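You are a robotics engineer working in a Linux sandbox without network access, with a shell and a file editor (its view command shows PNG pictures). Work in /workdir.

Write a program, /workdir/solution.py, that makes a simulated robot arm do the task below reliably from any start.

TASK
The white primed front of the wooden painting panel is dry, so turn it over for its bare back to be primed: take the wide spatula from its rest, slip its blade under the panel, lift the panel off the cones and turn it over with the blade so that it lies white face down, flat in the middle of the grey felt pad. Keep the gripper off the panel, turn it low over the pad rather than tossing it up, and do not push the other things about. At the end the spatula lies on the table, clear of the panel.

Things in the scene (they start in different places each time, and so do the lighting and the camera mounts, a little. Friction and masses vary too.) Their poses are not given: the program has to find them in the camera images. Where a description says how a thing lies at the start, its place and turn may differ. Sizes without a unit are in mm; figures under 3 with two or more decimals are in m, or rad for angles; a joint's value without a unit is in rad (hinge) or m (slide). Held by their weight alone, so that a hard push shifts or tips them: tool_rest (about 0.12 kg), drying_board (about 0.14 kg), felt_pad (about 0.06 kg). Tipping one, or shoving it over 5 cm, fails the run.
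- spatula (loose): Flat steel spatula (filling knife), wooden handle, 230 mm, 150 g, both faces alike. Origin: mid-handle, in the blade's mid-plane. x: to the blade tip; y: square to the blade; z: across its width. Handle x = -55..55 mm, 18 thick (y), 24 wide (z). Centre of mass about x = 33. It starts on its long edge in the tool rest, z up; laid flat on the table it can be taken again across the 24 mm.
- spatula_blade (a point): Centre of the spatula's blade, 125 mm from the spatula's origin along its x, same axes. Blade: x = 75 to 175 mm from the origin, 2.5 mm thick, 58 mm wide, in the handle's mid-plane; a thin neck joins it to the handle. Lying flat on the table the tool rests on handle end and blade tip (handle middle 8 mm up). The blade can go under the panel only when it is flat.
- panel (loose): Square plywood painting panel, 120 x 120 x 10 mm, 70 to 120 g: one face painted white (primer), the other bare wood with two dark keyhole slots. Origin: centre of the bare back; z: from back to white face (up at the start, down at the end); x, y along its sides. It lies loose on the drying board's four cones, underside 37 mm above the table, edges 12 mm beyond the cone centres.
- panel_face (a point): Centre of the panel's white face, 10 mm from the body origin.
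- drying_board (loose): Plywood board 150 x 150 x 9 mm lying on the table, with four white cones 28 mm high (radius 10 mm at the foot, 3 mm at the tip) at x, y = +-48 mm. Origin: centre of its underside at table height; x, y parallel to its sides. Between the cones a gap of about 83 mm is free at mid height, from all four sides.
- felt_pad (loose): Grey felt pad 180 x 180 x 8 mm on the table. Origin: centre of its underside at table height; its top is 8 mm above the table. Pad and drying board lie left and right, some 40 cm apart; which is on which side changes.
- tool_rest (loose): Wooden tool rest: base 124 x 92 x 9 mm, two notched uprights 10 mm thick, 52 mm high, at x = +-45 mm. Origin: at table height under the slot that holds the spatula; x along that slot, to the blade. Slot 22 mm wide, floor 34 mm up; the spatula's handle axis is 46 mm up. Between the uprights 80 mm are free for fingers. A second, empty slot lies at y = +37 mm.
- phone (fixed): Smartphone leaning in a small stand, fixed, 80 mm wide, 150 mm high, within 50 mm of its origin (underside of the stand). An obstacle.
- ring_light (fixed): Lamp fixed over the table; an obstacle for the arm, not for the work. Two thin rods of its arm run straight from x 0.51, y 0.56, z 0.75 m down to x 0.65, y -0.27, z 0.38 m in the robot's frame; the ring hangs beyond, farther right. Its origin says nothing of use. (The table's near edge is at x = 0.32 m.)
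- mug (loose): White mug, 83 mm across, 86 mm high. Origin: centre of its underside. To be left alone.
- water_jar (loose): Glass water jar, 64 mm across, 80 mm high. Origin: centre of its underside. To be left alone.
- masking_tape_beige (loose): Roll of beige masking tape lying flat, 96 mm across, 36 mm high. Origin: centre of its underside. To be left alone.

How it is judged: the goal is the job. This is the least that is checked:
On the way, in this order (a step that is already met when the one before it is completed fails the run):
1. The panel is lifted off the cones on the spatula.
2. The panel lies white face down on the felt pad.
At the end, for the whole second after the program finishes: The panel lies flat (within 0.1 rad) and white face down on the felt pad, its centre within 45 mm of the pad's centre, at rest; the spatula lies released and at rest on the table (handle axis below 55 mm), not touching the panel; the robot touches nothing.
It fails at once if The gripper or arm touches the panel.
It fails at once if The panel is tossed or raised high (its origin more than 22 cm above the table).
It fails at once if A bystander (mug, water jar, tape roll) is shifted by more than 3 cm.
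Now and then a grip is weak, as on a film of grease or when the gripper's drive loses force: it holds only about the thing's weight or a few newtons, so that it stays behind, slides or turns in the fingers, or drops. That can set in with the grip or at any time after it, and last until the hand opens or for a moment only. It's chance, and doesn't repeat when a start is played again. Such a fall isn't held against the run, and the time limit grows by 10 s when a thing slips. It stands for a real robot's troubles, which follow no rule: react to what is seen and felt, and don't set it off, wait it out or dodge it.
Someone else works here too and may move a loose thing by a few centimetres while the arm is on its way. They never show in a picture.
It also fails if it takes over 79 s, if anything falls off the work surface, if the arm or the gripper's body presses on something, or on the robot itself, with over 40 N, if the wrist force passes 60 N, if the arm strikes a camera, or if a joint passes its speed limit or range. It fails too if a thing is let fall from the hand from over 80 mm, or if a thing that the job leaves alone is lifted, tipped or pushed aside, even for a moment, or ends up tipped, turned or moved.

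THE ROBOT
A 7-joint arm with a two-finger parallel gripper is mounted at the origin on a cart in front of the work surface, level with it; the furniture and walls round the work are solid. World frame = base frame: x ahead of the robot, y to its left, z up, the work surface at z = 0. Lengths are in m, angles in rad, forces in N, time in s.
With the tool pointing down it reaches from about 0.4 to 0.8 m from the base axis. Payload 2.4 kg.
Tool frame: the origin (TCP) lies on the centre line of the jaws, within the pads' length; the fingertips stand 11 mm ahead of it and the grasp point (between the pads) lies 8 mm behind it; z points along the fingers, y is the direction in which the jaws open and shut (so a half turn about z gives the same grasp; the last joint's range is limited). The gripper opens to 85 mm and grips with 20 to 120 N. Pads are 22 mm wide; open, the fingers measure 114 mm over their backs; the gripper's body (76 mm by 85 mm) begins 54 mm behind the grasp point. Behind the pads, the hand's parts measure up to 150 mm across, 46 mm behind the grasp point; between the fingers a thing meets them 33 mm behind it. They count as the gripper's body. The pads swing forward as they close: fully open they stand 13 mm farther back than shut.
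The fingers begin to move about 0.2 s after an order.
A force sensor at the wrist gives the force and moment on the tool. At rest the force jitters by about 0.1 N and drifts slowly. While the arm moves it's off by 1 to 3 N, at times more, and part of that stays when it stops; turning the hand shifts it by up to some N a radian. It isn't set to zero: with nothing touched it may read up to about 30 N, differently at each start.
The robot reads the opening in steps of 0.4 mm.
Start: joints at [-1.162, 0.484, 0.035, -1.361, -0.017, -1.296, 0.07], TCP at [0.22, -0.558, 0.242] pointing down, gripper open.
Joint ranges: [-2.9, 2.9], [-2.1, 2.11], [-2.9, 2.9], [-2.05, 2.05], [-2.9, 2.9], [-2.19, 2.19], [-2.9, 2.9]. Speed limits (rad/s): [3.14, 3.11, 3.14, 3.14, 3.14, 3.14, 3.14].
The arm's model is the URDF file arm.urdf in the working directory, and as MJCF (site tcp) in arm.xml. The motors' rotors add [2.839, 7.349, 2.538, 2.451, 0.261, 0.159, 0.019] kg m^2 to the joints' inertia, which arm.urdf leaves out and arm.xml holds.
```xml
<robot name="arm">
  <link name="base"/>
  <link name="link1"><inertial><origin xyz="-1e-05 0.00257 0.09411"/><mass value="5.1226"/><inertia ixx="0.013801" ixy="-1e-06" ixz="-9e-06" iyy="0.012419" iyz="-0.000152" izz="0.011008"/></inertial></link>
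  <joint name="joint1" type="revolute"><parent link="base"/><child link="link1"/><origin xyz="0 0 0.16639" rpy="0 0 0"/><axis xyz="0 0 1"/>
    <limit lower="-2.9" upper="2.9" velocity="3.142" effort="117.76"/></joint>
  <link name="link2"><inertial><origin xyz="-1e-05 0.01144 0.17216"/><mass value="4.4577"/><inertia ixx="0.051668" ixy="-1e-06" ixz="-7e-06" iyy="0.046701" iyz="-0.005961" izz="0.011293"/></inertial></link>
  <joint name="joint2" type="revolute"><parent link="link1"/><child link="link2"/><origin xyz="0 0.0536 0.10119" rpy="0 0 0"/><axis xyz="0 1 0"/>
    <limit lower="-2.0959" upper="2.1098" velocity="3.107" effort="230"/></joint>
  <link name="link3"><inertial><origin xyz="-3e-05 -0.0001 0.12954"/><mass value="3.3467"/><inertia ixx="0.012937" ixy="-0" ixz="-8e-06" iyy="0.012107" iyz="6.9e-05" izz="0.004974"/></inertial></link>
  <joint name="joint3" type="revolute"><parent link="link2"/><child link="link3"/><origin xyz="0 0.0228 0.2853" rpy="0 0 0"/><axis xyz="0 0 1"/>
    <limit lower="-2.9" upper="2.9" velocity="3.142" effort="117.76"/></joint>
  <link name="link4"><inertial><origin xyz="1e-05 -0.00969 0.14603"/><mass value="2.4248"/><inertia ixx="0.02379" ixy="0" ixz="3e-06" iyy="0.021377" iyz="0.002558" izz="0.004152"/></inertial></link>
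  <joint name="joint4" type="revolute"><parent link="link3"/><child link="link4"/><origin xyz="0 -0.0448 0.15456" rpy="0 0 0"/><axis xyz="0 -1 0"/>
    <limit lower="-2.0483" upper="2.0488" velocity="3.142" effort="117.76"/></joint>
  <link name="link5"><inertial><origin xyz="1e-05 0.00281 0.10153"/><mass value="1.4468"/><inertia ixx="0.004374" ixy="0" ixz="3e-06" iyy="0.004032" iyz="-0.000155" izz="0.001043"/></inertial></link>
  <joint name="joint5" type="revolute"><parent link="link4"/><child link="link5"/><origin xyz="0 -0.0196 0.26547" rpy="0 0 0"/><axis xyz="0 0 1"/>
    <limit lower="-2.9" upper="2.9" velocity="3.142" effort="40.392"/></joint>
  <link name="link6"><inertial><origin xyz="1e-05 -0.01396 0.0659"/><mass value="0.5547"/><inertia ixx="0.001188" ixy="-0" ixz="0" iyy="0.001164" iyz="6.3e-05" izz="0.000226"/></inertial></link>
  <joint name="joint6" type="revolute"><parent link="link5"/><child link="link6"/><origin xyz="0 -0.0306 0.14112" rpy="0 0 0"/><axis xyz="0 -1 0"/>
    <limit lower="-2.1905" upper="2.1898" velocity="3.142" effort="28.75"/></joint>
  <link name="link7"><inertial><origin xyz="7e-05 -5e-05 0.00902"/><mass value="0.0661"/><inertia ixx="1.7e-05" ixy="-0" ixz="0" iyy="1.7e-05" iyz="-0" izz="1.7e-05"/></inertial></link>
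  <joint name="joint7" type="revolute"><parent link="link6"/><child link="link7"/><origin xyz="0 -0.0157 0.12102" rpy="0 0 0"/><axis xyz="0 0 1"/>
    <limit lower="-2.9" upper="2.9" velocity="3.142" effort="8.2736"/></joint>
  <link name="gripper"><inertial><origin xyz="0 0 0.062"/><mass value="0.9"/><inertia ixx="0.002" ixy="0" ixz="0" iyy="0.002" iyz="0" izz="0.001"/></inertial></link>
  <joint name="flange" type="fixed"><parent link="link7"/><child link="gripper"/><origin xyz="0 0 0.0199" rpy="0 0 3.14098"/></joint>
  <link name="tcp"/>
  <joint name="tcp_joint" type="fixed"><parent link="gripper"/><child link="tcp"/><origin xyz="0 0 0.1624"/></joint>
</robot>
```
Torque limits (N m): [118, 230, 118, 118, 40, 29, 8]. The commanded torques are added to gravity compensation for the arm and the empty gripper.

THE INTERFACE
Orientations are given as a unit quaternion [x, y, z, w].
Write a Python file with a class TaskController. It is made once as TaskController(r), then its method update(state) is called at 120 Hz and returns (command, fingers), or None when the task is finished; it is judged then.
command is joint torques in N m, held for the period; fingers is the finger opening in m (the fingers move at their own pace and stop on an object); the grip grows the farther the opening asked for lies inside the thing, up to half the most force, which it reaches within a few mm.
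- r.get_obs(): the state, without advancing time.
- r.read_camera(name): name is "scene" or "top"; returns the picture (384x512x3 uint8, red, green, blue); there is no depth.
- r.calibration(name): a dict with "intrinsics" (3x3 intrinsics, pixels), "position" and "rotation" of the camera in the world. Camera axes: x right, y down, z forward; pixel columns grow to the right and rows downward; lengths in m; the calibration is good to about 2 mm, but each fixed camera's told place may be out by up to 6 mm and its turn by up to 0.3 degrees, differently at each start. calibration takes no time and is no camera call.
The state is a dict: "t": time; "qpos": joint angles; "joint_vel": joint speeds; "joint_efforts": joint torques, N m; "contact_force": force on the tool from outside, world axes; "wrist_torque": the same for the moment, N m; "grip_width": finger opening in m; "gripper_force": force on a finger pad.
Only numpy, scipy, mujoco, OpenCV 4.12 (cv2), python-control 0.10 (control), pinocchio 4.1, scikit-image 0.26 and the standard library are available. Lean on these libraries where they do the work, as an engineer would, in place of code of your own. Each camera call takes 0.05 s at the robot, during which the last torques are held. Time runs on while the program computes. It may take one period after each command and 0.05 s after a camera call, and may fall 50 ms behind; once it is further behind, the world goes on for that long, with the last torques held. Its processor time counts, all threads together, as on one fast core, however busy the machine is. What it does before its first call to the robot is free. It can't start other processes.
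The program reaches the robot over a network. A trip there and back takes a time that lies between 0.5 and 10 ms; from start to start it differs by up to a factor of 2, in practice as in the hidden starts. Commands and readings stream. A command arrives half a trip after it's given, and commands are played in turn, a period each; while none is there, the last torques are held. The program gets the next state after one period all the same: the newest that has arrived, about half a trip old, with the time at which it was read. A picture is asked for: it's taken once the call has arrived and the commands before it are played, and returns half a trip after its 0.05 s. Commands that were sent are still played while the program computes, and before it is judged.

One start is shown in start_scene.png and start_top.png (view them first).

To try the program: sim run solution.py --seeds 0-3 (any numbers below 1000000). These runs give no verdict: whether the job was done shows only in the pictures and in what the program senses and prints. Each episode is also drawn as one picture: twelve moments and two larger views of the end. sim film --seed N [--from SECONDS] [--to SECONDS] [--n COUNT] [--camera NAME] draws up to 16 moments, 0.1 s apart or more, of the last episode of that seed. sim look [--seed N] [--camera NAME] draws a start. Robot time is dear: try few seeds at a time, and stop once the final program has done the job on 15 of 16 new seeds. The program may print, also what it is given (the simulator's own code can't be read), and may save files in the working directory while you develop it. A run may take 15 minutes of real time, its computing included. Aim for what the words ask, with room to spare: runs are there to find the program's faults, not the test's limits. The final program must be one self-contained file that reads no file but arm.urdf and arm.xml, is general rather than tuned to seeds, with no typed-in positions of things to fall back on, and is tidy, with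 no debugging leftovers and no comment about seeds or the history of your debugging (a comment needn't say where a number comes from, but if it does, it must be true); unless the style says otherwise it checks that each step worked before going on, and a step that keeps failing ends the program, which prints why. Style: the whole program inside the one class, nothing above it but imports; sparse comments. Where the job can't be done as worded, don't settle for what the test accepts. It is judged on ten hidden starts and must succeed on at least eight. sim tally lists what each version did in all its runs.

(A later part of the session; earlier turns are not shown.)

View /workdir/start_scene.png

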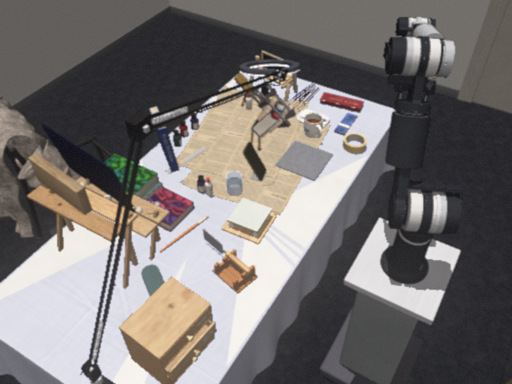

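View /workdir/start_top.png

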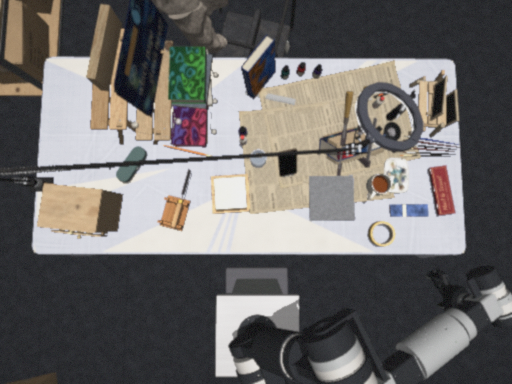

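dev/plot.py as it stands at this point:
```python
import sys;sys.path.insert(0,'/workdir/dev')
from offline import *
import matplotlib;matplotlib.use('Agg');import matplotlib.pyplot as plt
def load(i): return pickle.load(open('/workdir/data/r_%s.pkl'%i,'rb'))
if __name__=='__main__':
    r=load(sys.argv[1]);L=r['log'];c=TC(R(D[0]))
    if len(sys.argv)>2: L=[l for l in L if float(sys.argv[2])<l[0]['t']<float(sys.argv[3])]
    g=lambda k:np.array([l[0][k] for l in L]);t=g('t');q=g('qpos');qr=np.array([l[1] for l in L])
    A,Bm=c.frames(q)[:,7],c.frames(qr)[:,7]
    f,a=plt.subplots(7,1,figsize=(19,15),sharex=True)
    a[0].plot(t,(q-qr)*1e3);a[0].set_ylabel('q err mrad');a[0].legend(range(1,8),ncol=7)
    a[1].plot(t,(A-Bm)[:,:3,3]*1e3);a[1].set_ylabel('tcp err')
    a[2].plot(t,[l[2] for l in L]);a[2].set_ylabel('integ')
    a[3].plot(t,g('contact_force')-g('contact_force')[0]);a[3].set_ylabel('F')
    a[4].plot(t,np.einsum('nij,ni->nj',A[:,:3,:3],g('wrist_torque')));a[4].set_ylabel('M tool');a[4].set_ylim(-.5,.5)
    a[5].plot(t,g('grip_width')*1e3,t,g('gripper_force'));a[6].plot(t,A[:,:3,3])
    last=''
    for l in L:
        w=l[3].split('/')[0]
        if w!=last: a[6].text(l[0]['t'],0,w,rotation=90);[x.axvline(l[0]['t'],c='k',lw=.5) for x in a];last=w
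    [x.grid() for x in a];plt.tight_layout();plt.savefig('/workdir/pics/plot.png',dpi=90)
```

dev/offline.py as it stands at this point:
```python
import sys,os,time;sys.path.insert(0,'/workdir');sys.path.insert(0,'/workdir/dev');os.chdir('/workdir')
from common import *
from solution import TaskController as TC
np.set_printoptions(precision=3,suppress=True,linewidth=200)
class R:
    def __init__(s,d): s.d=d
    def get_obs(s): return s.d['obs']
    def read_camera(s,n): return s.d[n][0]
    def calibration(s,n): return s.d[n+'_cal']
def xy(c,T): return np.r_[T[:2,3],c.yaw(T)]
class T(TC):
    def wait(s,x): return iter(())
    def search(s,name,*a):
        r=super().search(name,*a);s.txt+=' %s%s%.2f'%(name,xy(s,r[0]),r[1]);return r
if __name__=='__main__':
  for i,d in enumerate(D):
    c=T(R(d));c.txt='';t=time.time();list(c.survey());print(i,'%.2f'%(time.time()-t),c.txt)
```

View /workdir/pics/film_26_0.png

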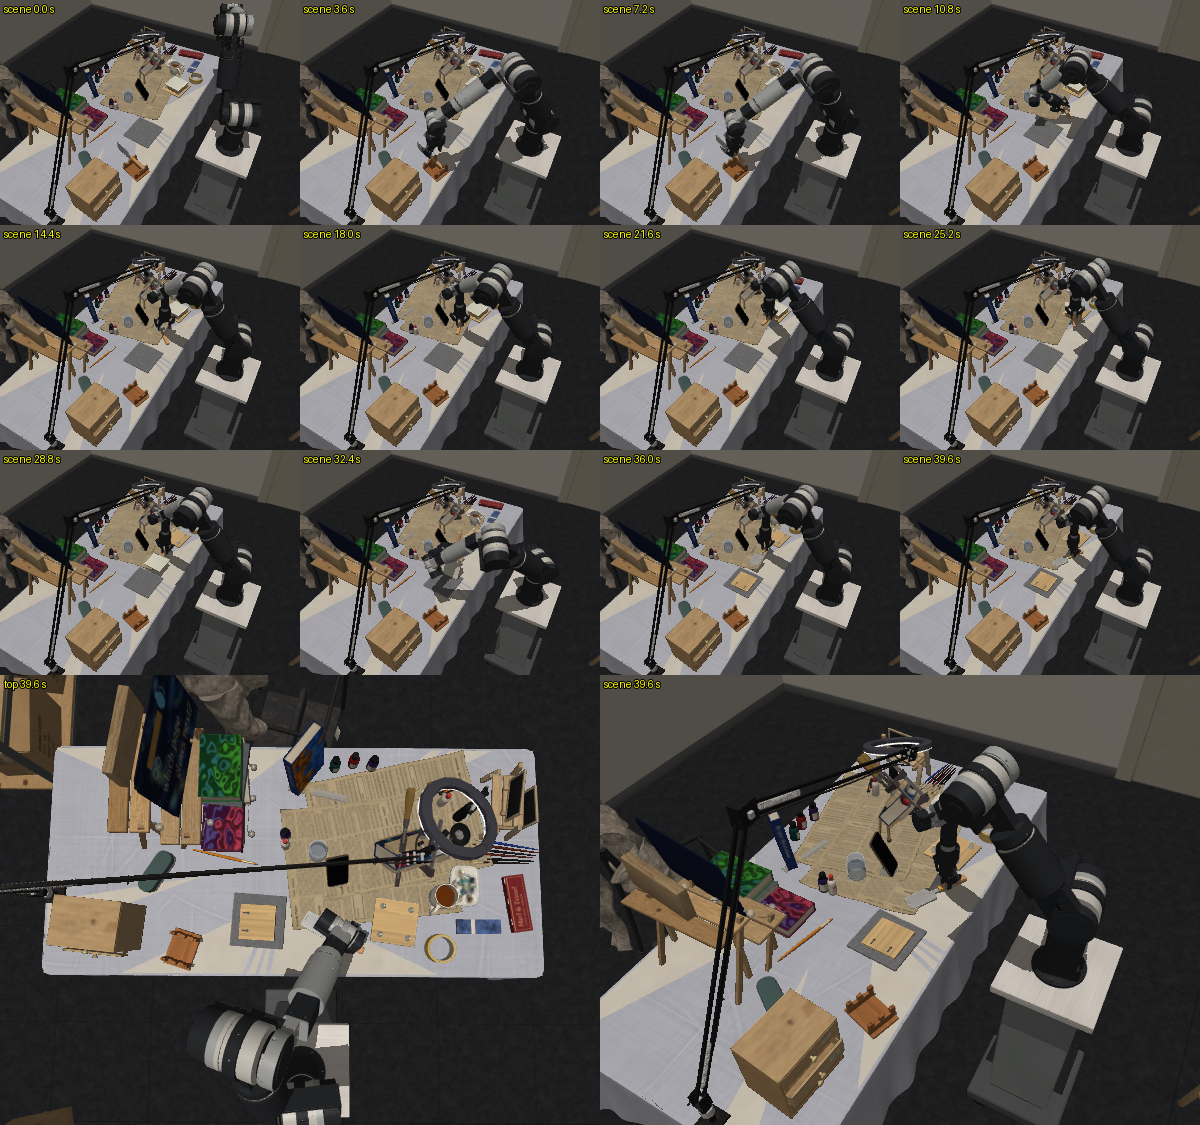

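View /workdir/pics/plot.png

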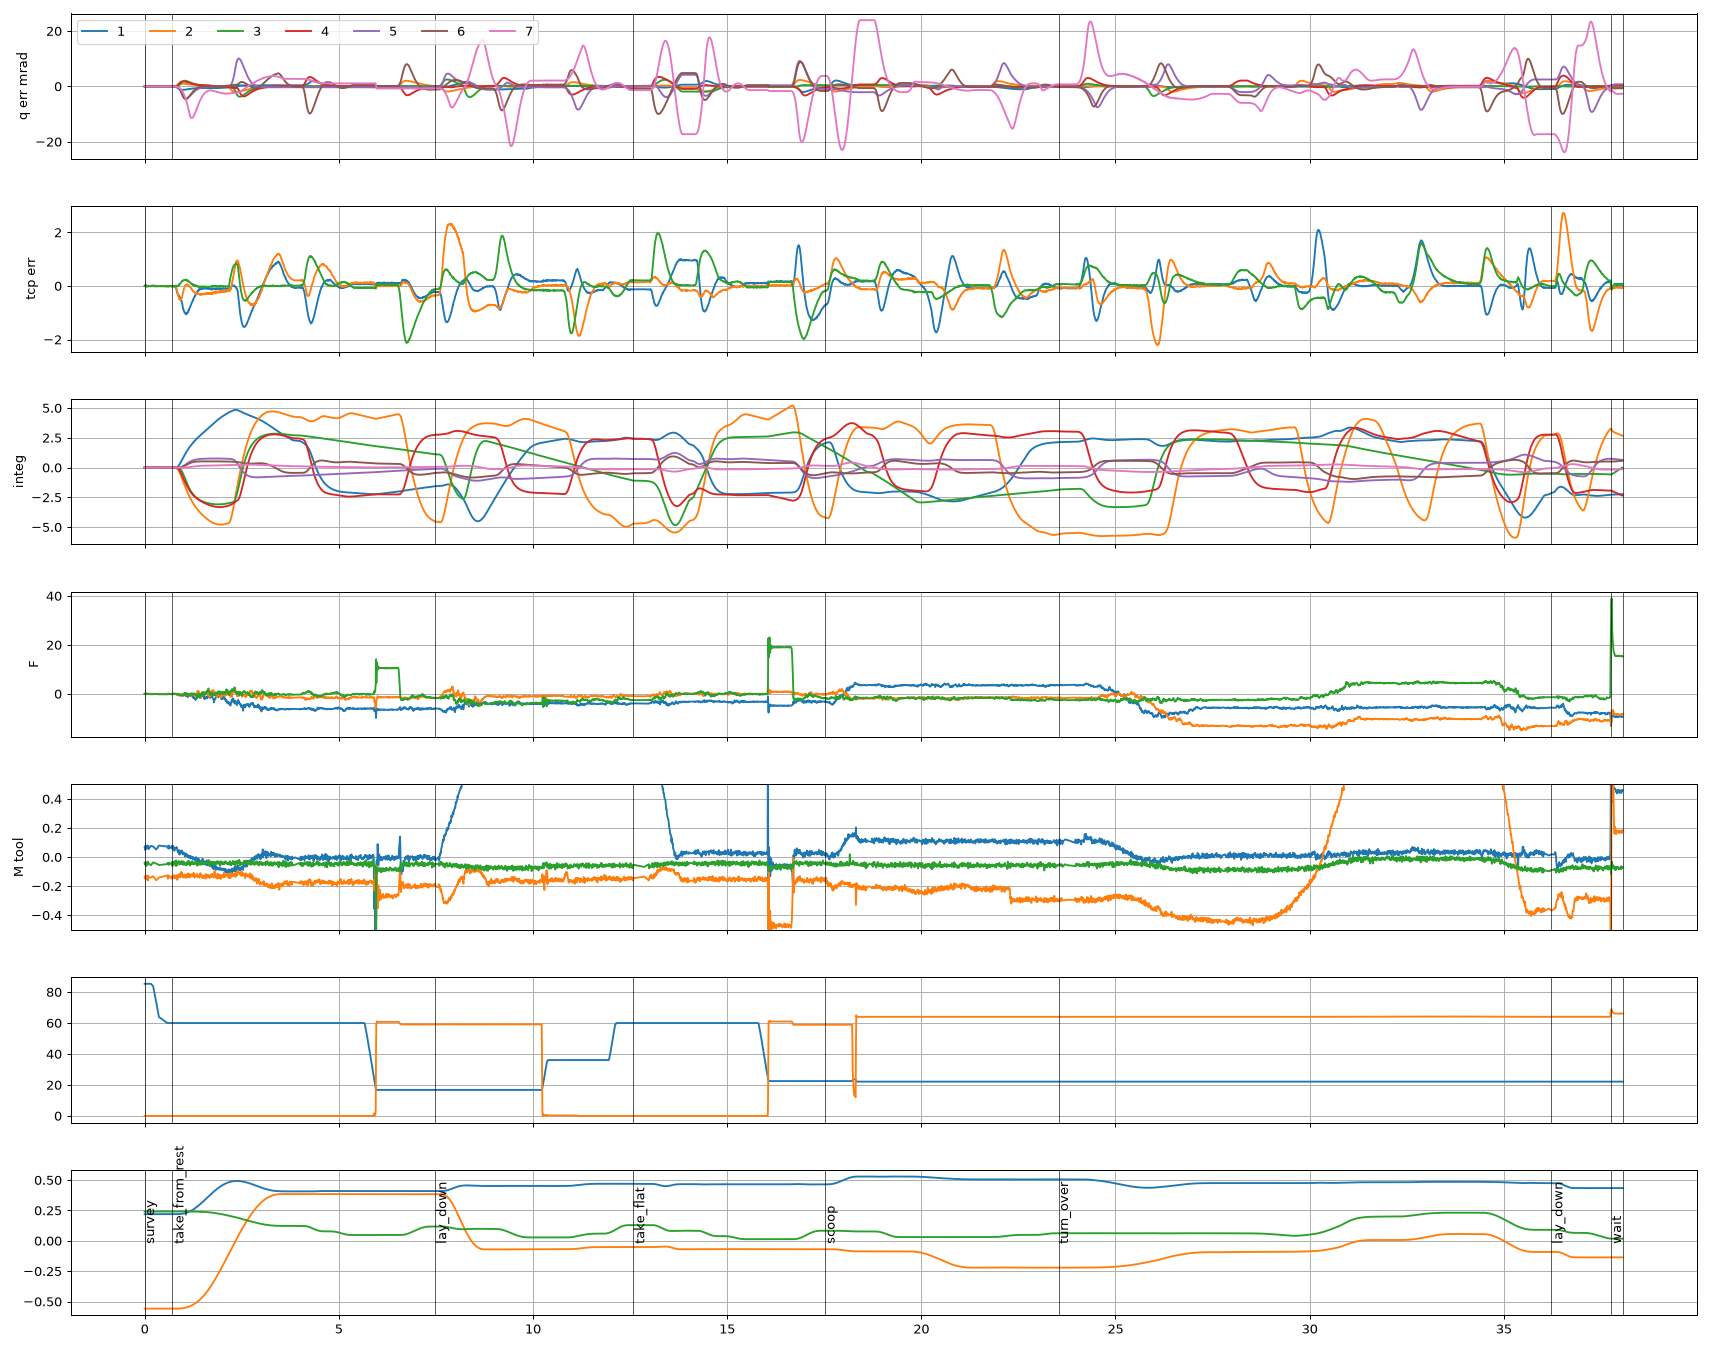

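```bash
cd /workdir; cat > dev/shots.py <<'E'
import sys;sys.path.insert(0,'/workdir/dev')
from plot import *
class RR:
    def __init__(s,r): s.r=r
    def get_obs(s): return s.r['log'][0][0]
    def calibration(s,n): return s.r['cal'][n]
if __name__=='__main__':
  r=load(sys.argv[1]);c=TC(RR(r));tiles=[];t0,t1=map(float,sys.argv[2:4]) if len(sys.argv)>2 else (1,999)
  for k in range(0,len(r['shots']),2):
    evs=[e for e in r['ev'] if e[0]==k+2];pair=[]
    if not t0<r['shots'][k][0]<t1: continue
    for t,n,im,q,sh,grip in r['shots'][k:k+2]:
        c.q=q;c.camera_shift=sh;c.grip=grip;v=c.make_view(n,im);S=3
        m=cv2.resize(im,None,fx=S,fy=S,interpolation=cv2.INTER_CUBIC)
        cs,_=cv2.findContours(cv2.resize((v['open']<.5).astype(np.uint8),None,fx=S,fy=S,interpolation=0),cv2.RETR_LIST,1);cv2.drawContours(m,cs,-1,(0,200,0),1)
        for _,name,T,sc,_ in evs:
            for p in c.shapes.get(name,[]):
                P,_=c.outline(v,T,p['corners'],.01)
                for a,b in zip(*[x[0] for x in c.pixels(v,T[None],P)]): cv2.circle(m,(int(a*S+1.5),int(b*S+1.5)),1,(255,0,0),-1)
        h=c.hand()[:3,3]*[1,1,.3];x,y=[int(a[0,0]*S) for a in c.pixels(v,np.eye(4)[None],h[None])]
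        m=cv2.getRectSubPix(m,(480,380),(x,y));cv2.putText(m,'%.1f'%t,(5,20),0,.7,(255,0,255),2);pair.append(m)
    tiles.append(np.hstack(pair))
  if len(tiles)%2: tiles.append(tiles[0]*0)
  save('shots',np.vstack([np.hstack(tiles[i:i+2]) for i in range(0,len(tiles),2)]))
E
python dev/shots.py 743501726; cp pics/shots.png pics/shots0.png; python dev/shots.py 743544718
```

View /workdir/pics/shots0.png

View /workdir/pics/shots.png

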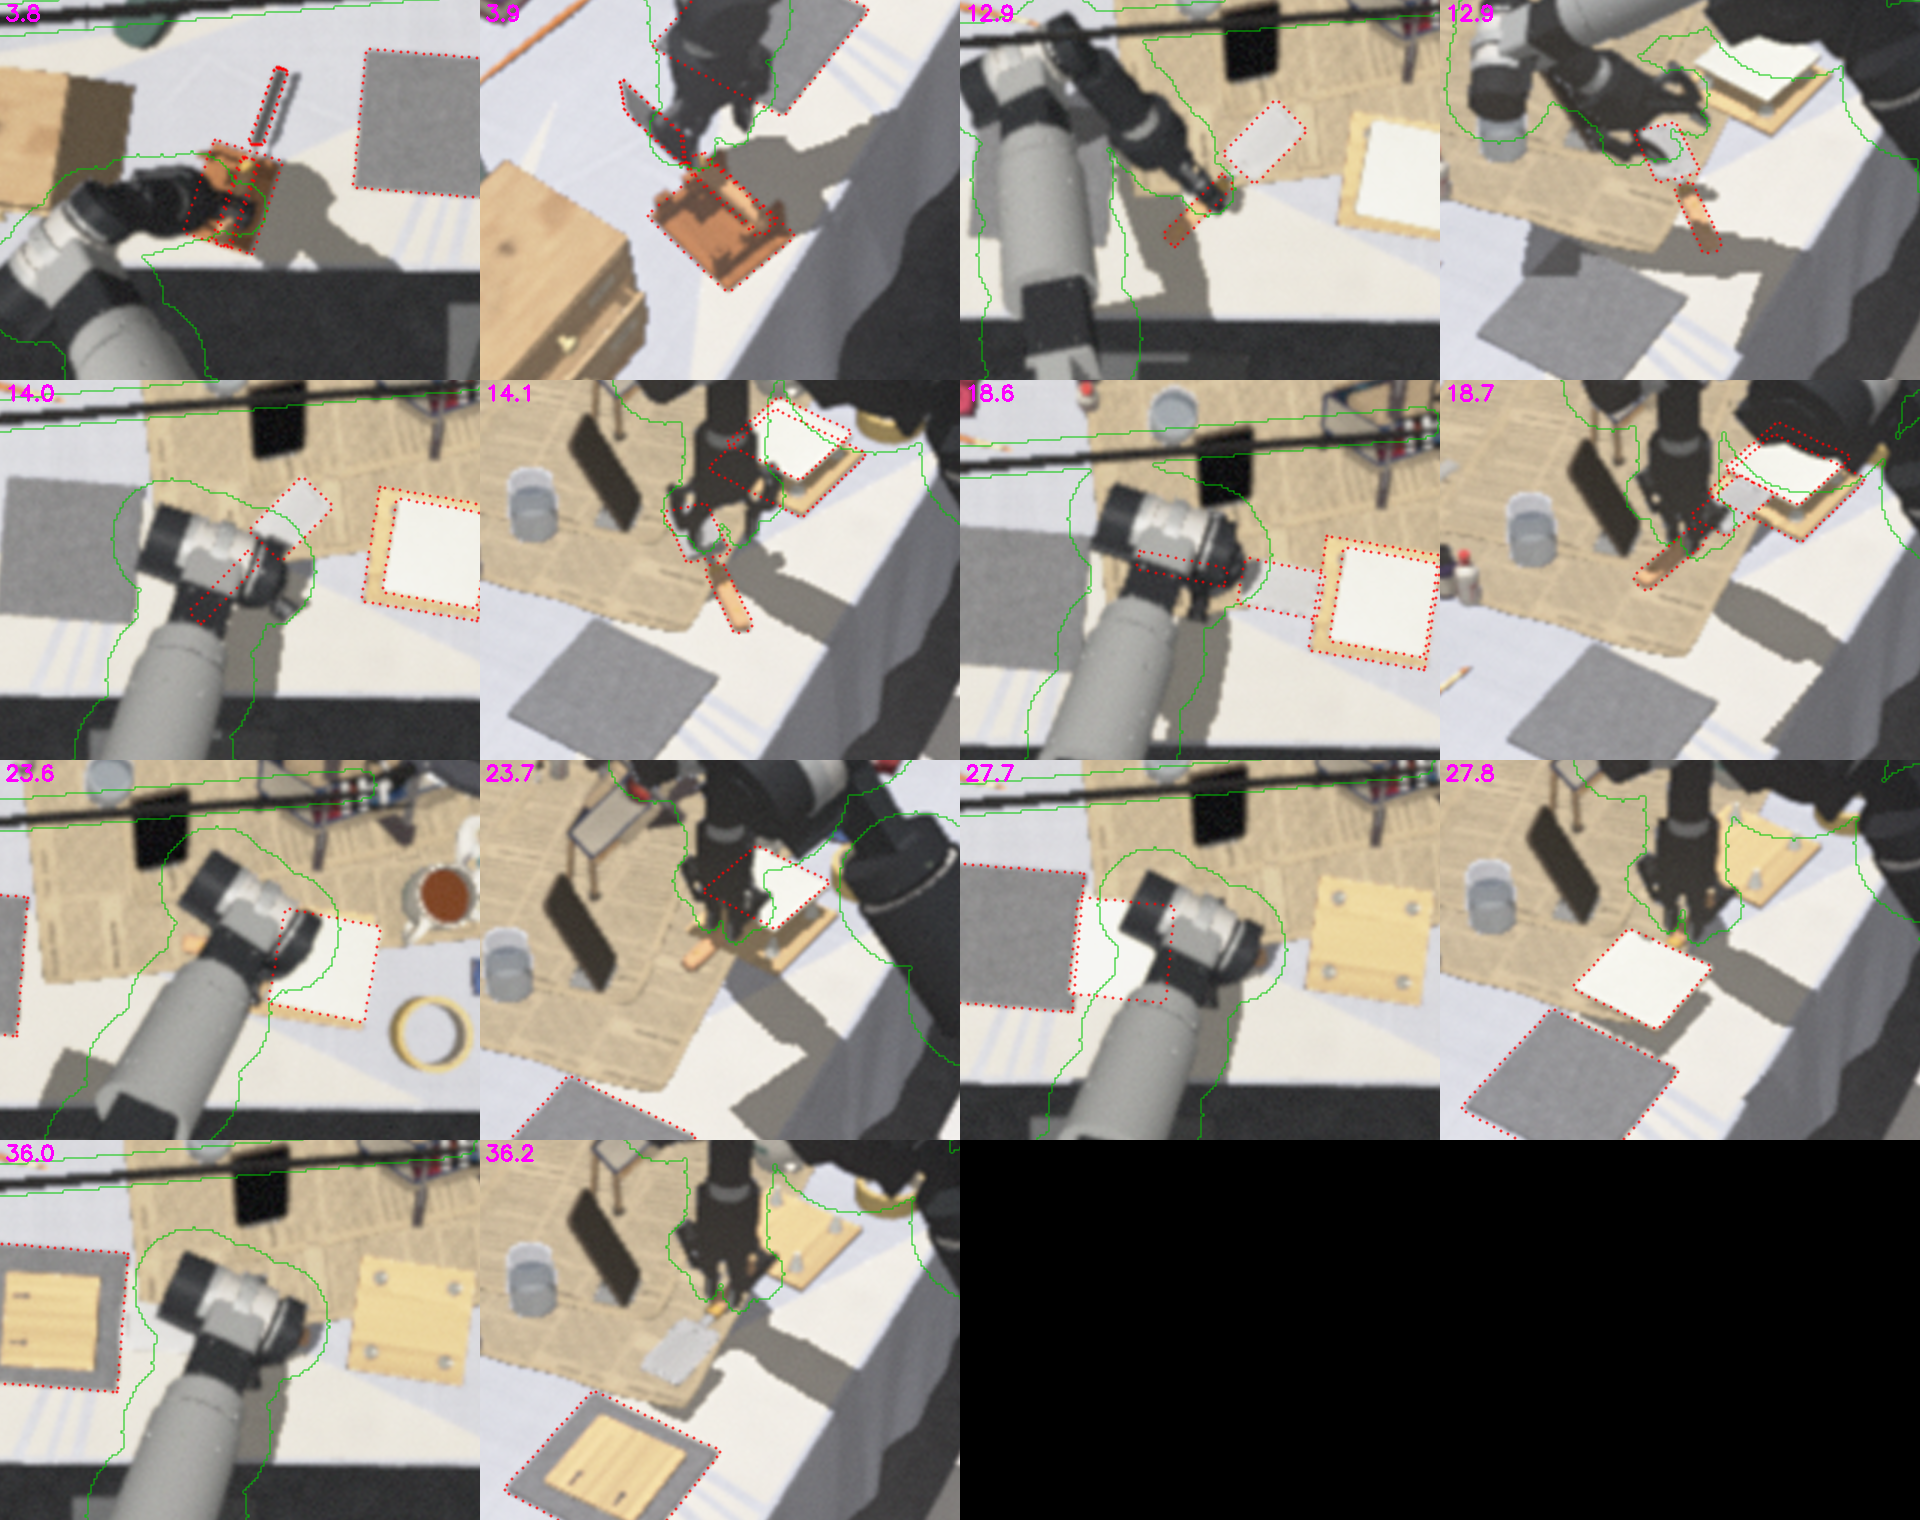

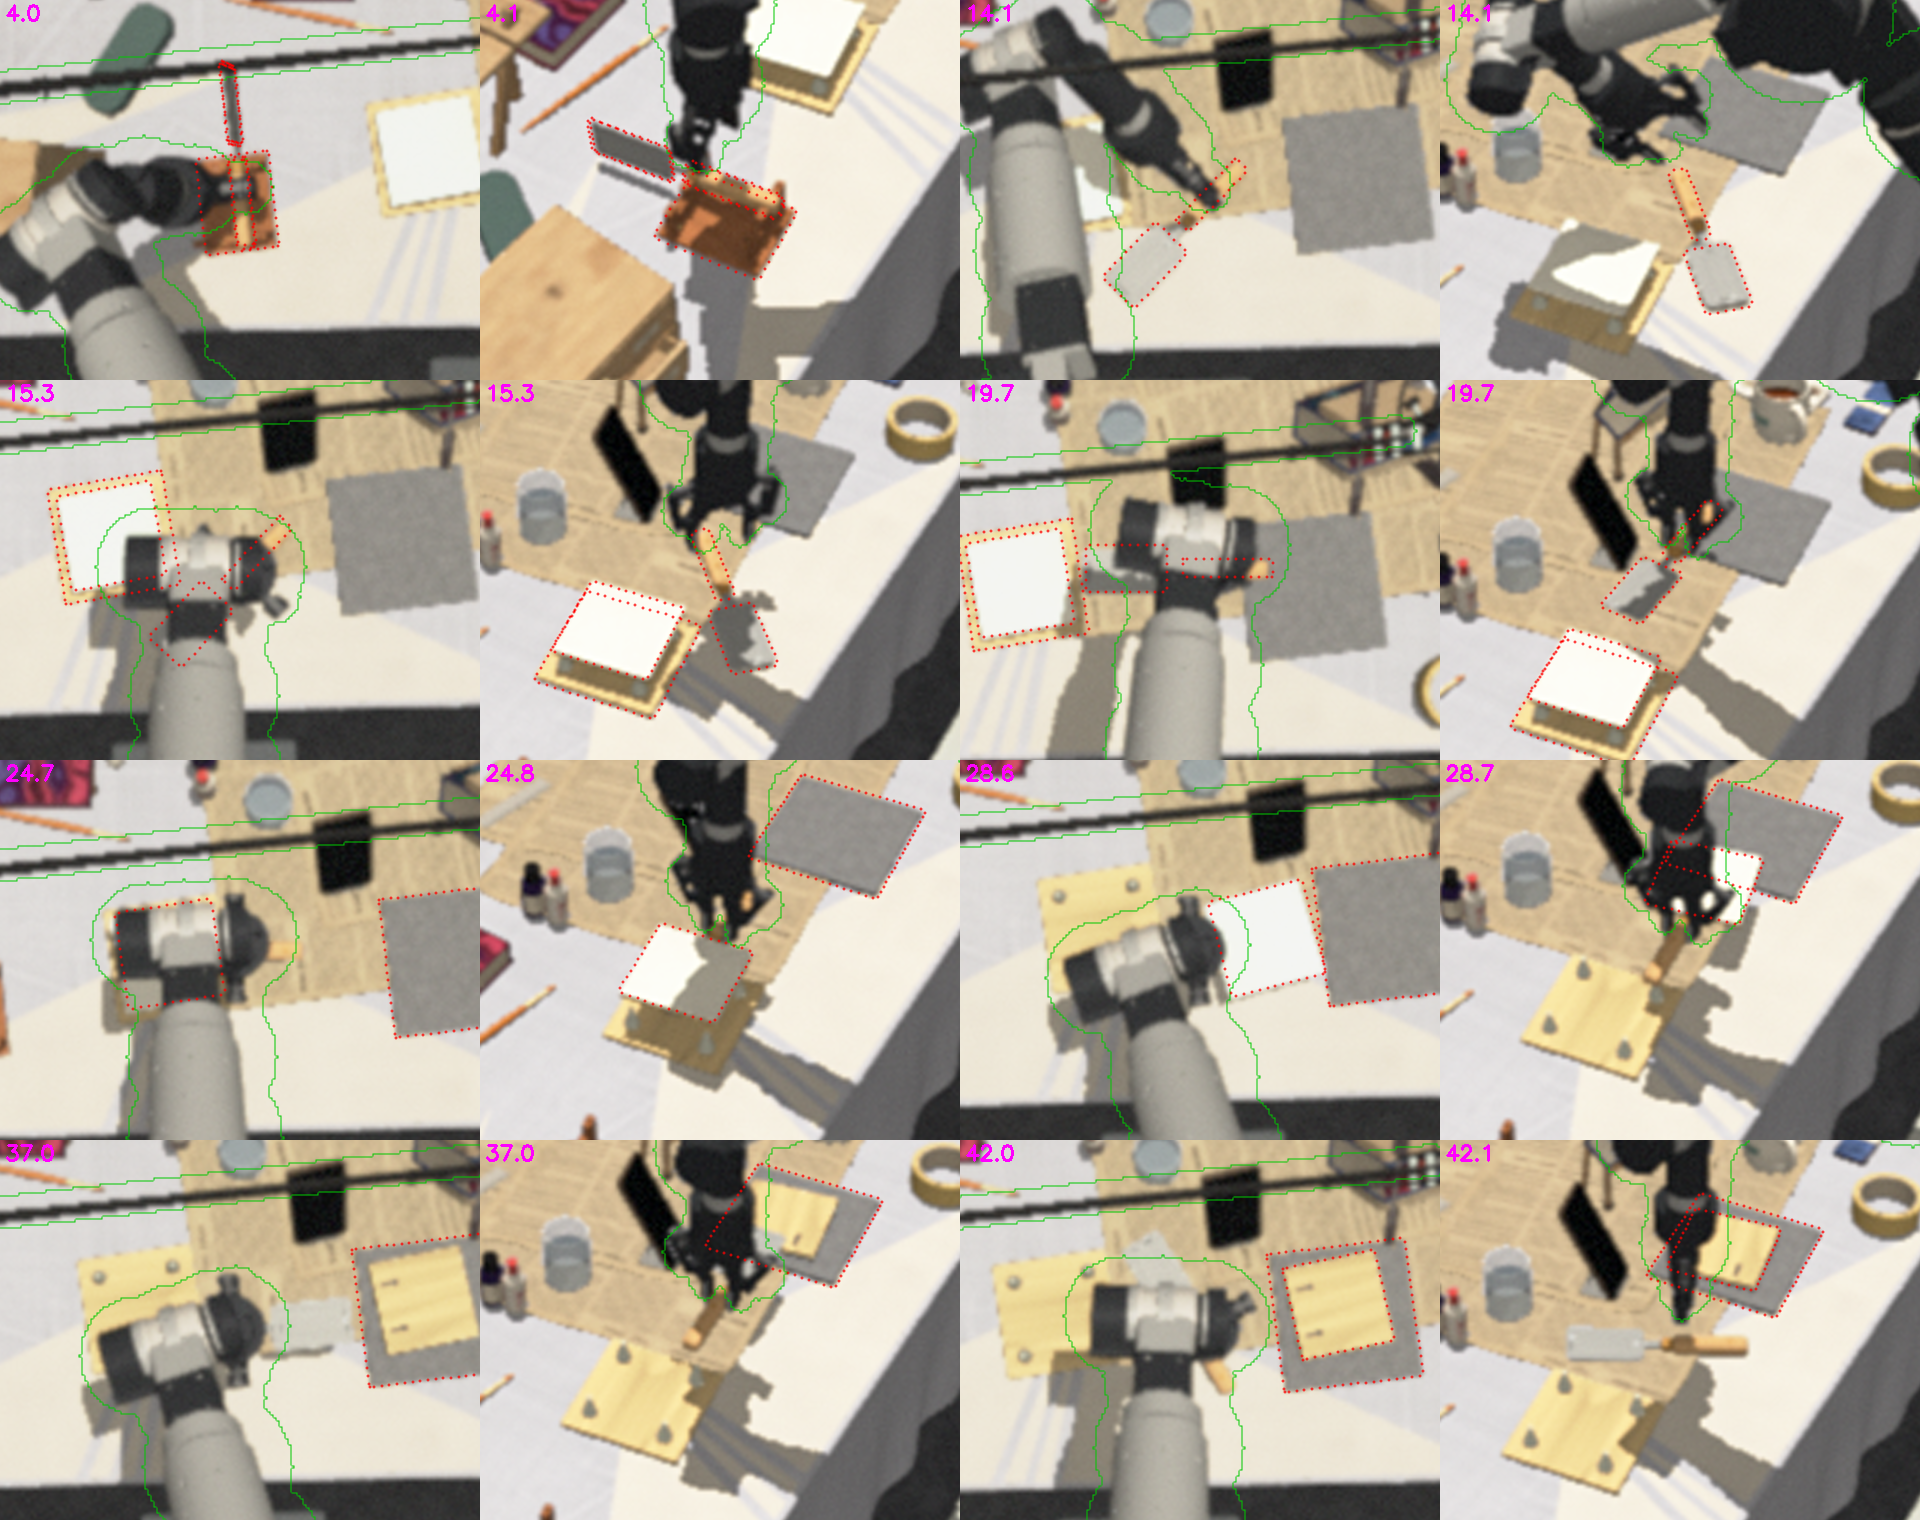

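```bash
cd /workdir; cat > dev/fric.py <<'E'
from plot import *
import mujoco
from scipy.signal import savgol_filter
for i in sys.argv[1:]:
    L=load(i)['log'];c=TC(R(D[0]));g=lambda k:np.array([l[0][k] for l in L]);t=g('t');q=g('qpos');v=g('joint_vel');tau=g('joint_efforts')
    a=savgol_filter(v,9,2,1,1/120,axis=0);c.model.opt.gravity[2]=-9.81;res=[]
    for k in range(len(t)):
        c.data.qpos[:]=q[k];c.data.qvel[:]=v[k];c.data.qacc[:]=a[k];mujoco.mj_inverse(c.model,c.data);res.append(tau[k]-c.data.qfrc_inverse)
    res=np.array(res);out=[]
    for j in range(7):
        m=abs(v[:,j])>.03;out.append(np.linalg.lstsq(np.c_[np.sign(v[m,j]),v[m,j],np.ones(m.sum())],res[m,j],rcond=None)[0])
    print(np.array(out).T)
E
cd dev; python fric.py 743501726 743544718; python plot.py 743544718 18 44
```

View /workdir/pics/plot.png

```text
[[ 2.207  4.406  2.625  2.288  0.704  0.463  0.133]
 [ 2.035  3.458  2.349  2.48   0.346  0.237  0.048]
 [-0.013 -0.52  -0.177  0.324 -0.08  -0.044  0.001]]
[[ 2.192  4.442  2.571  2.285  0.702  0.466  0.132]
 [ 2.055  3.375  2.357  2.265  0.318  0.217  0.049]
 [-0.007 -0.558 -0.031  0.323 -0.007 -0.04   0.   ]]
```

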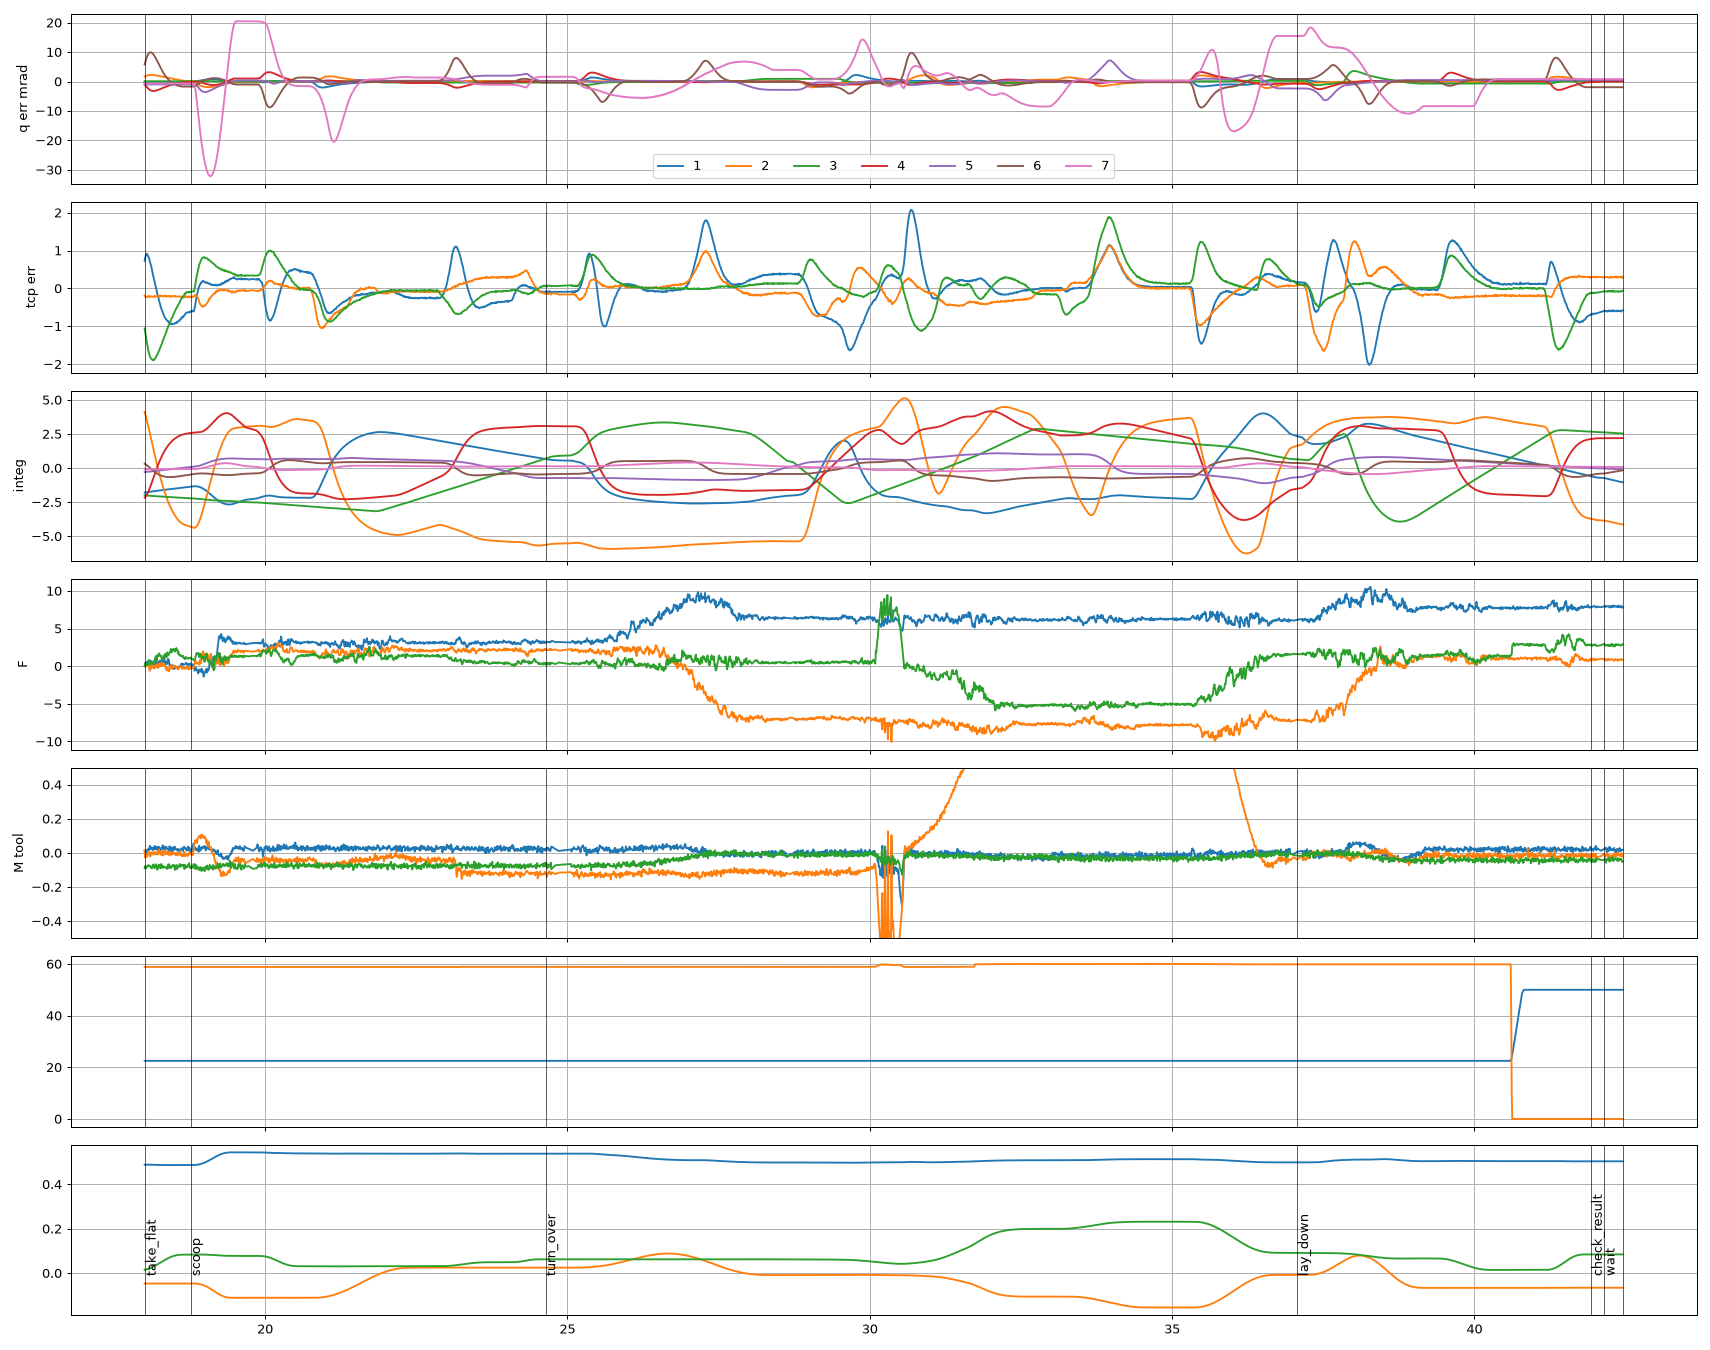

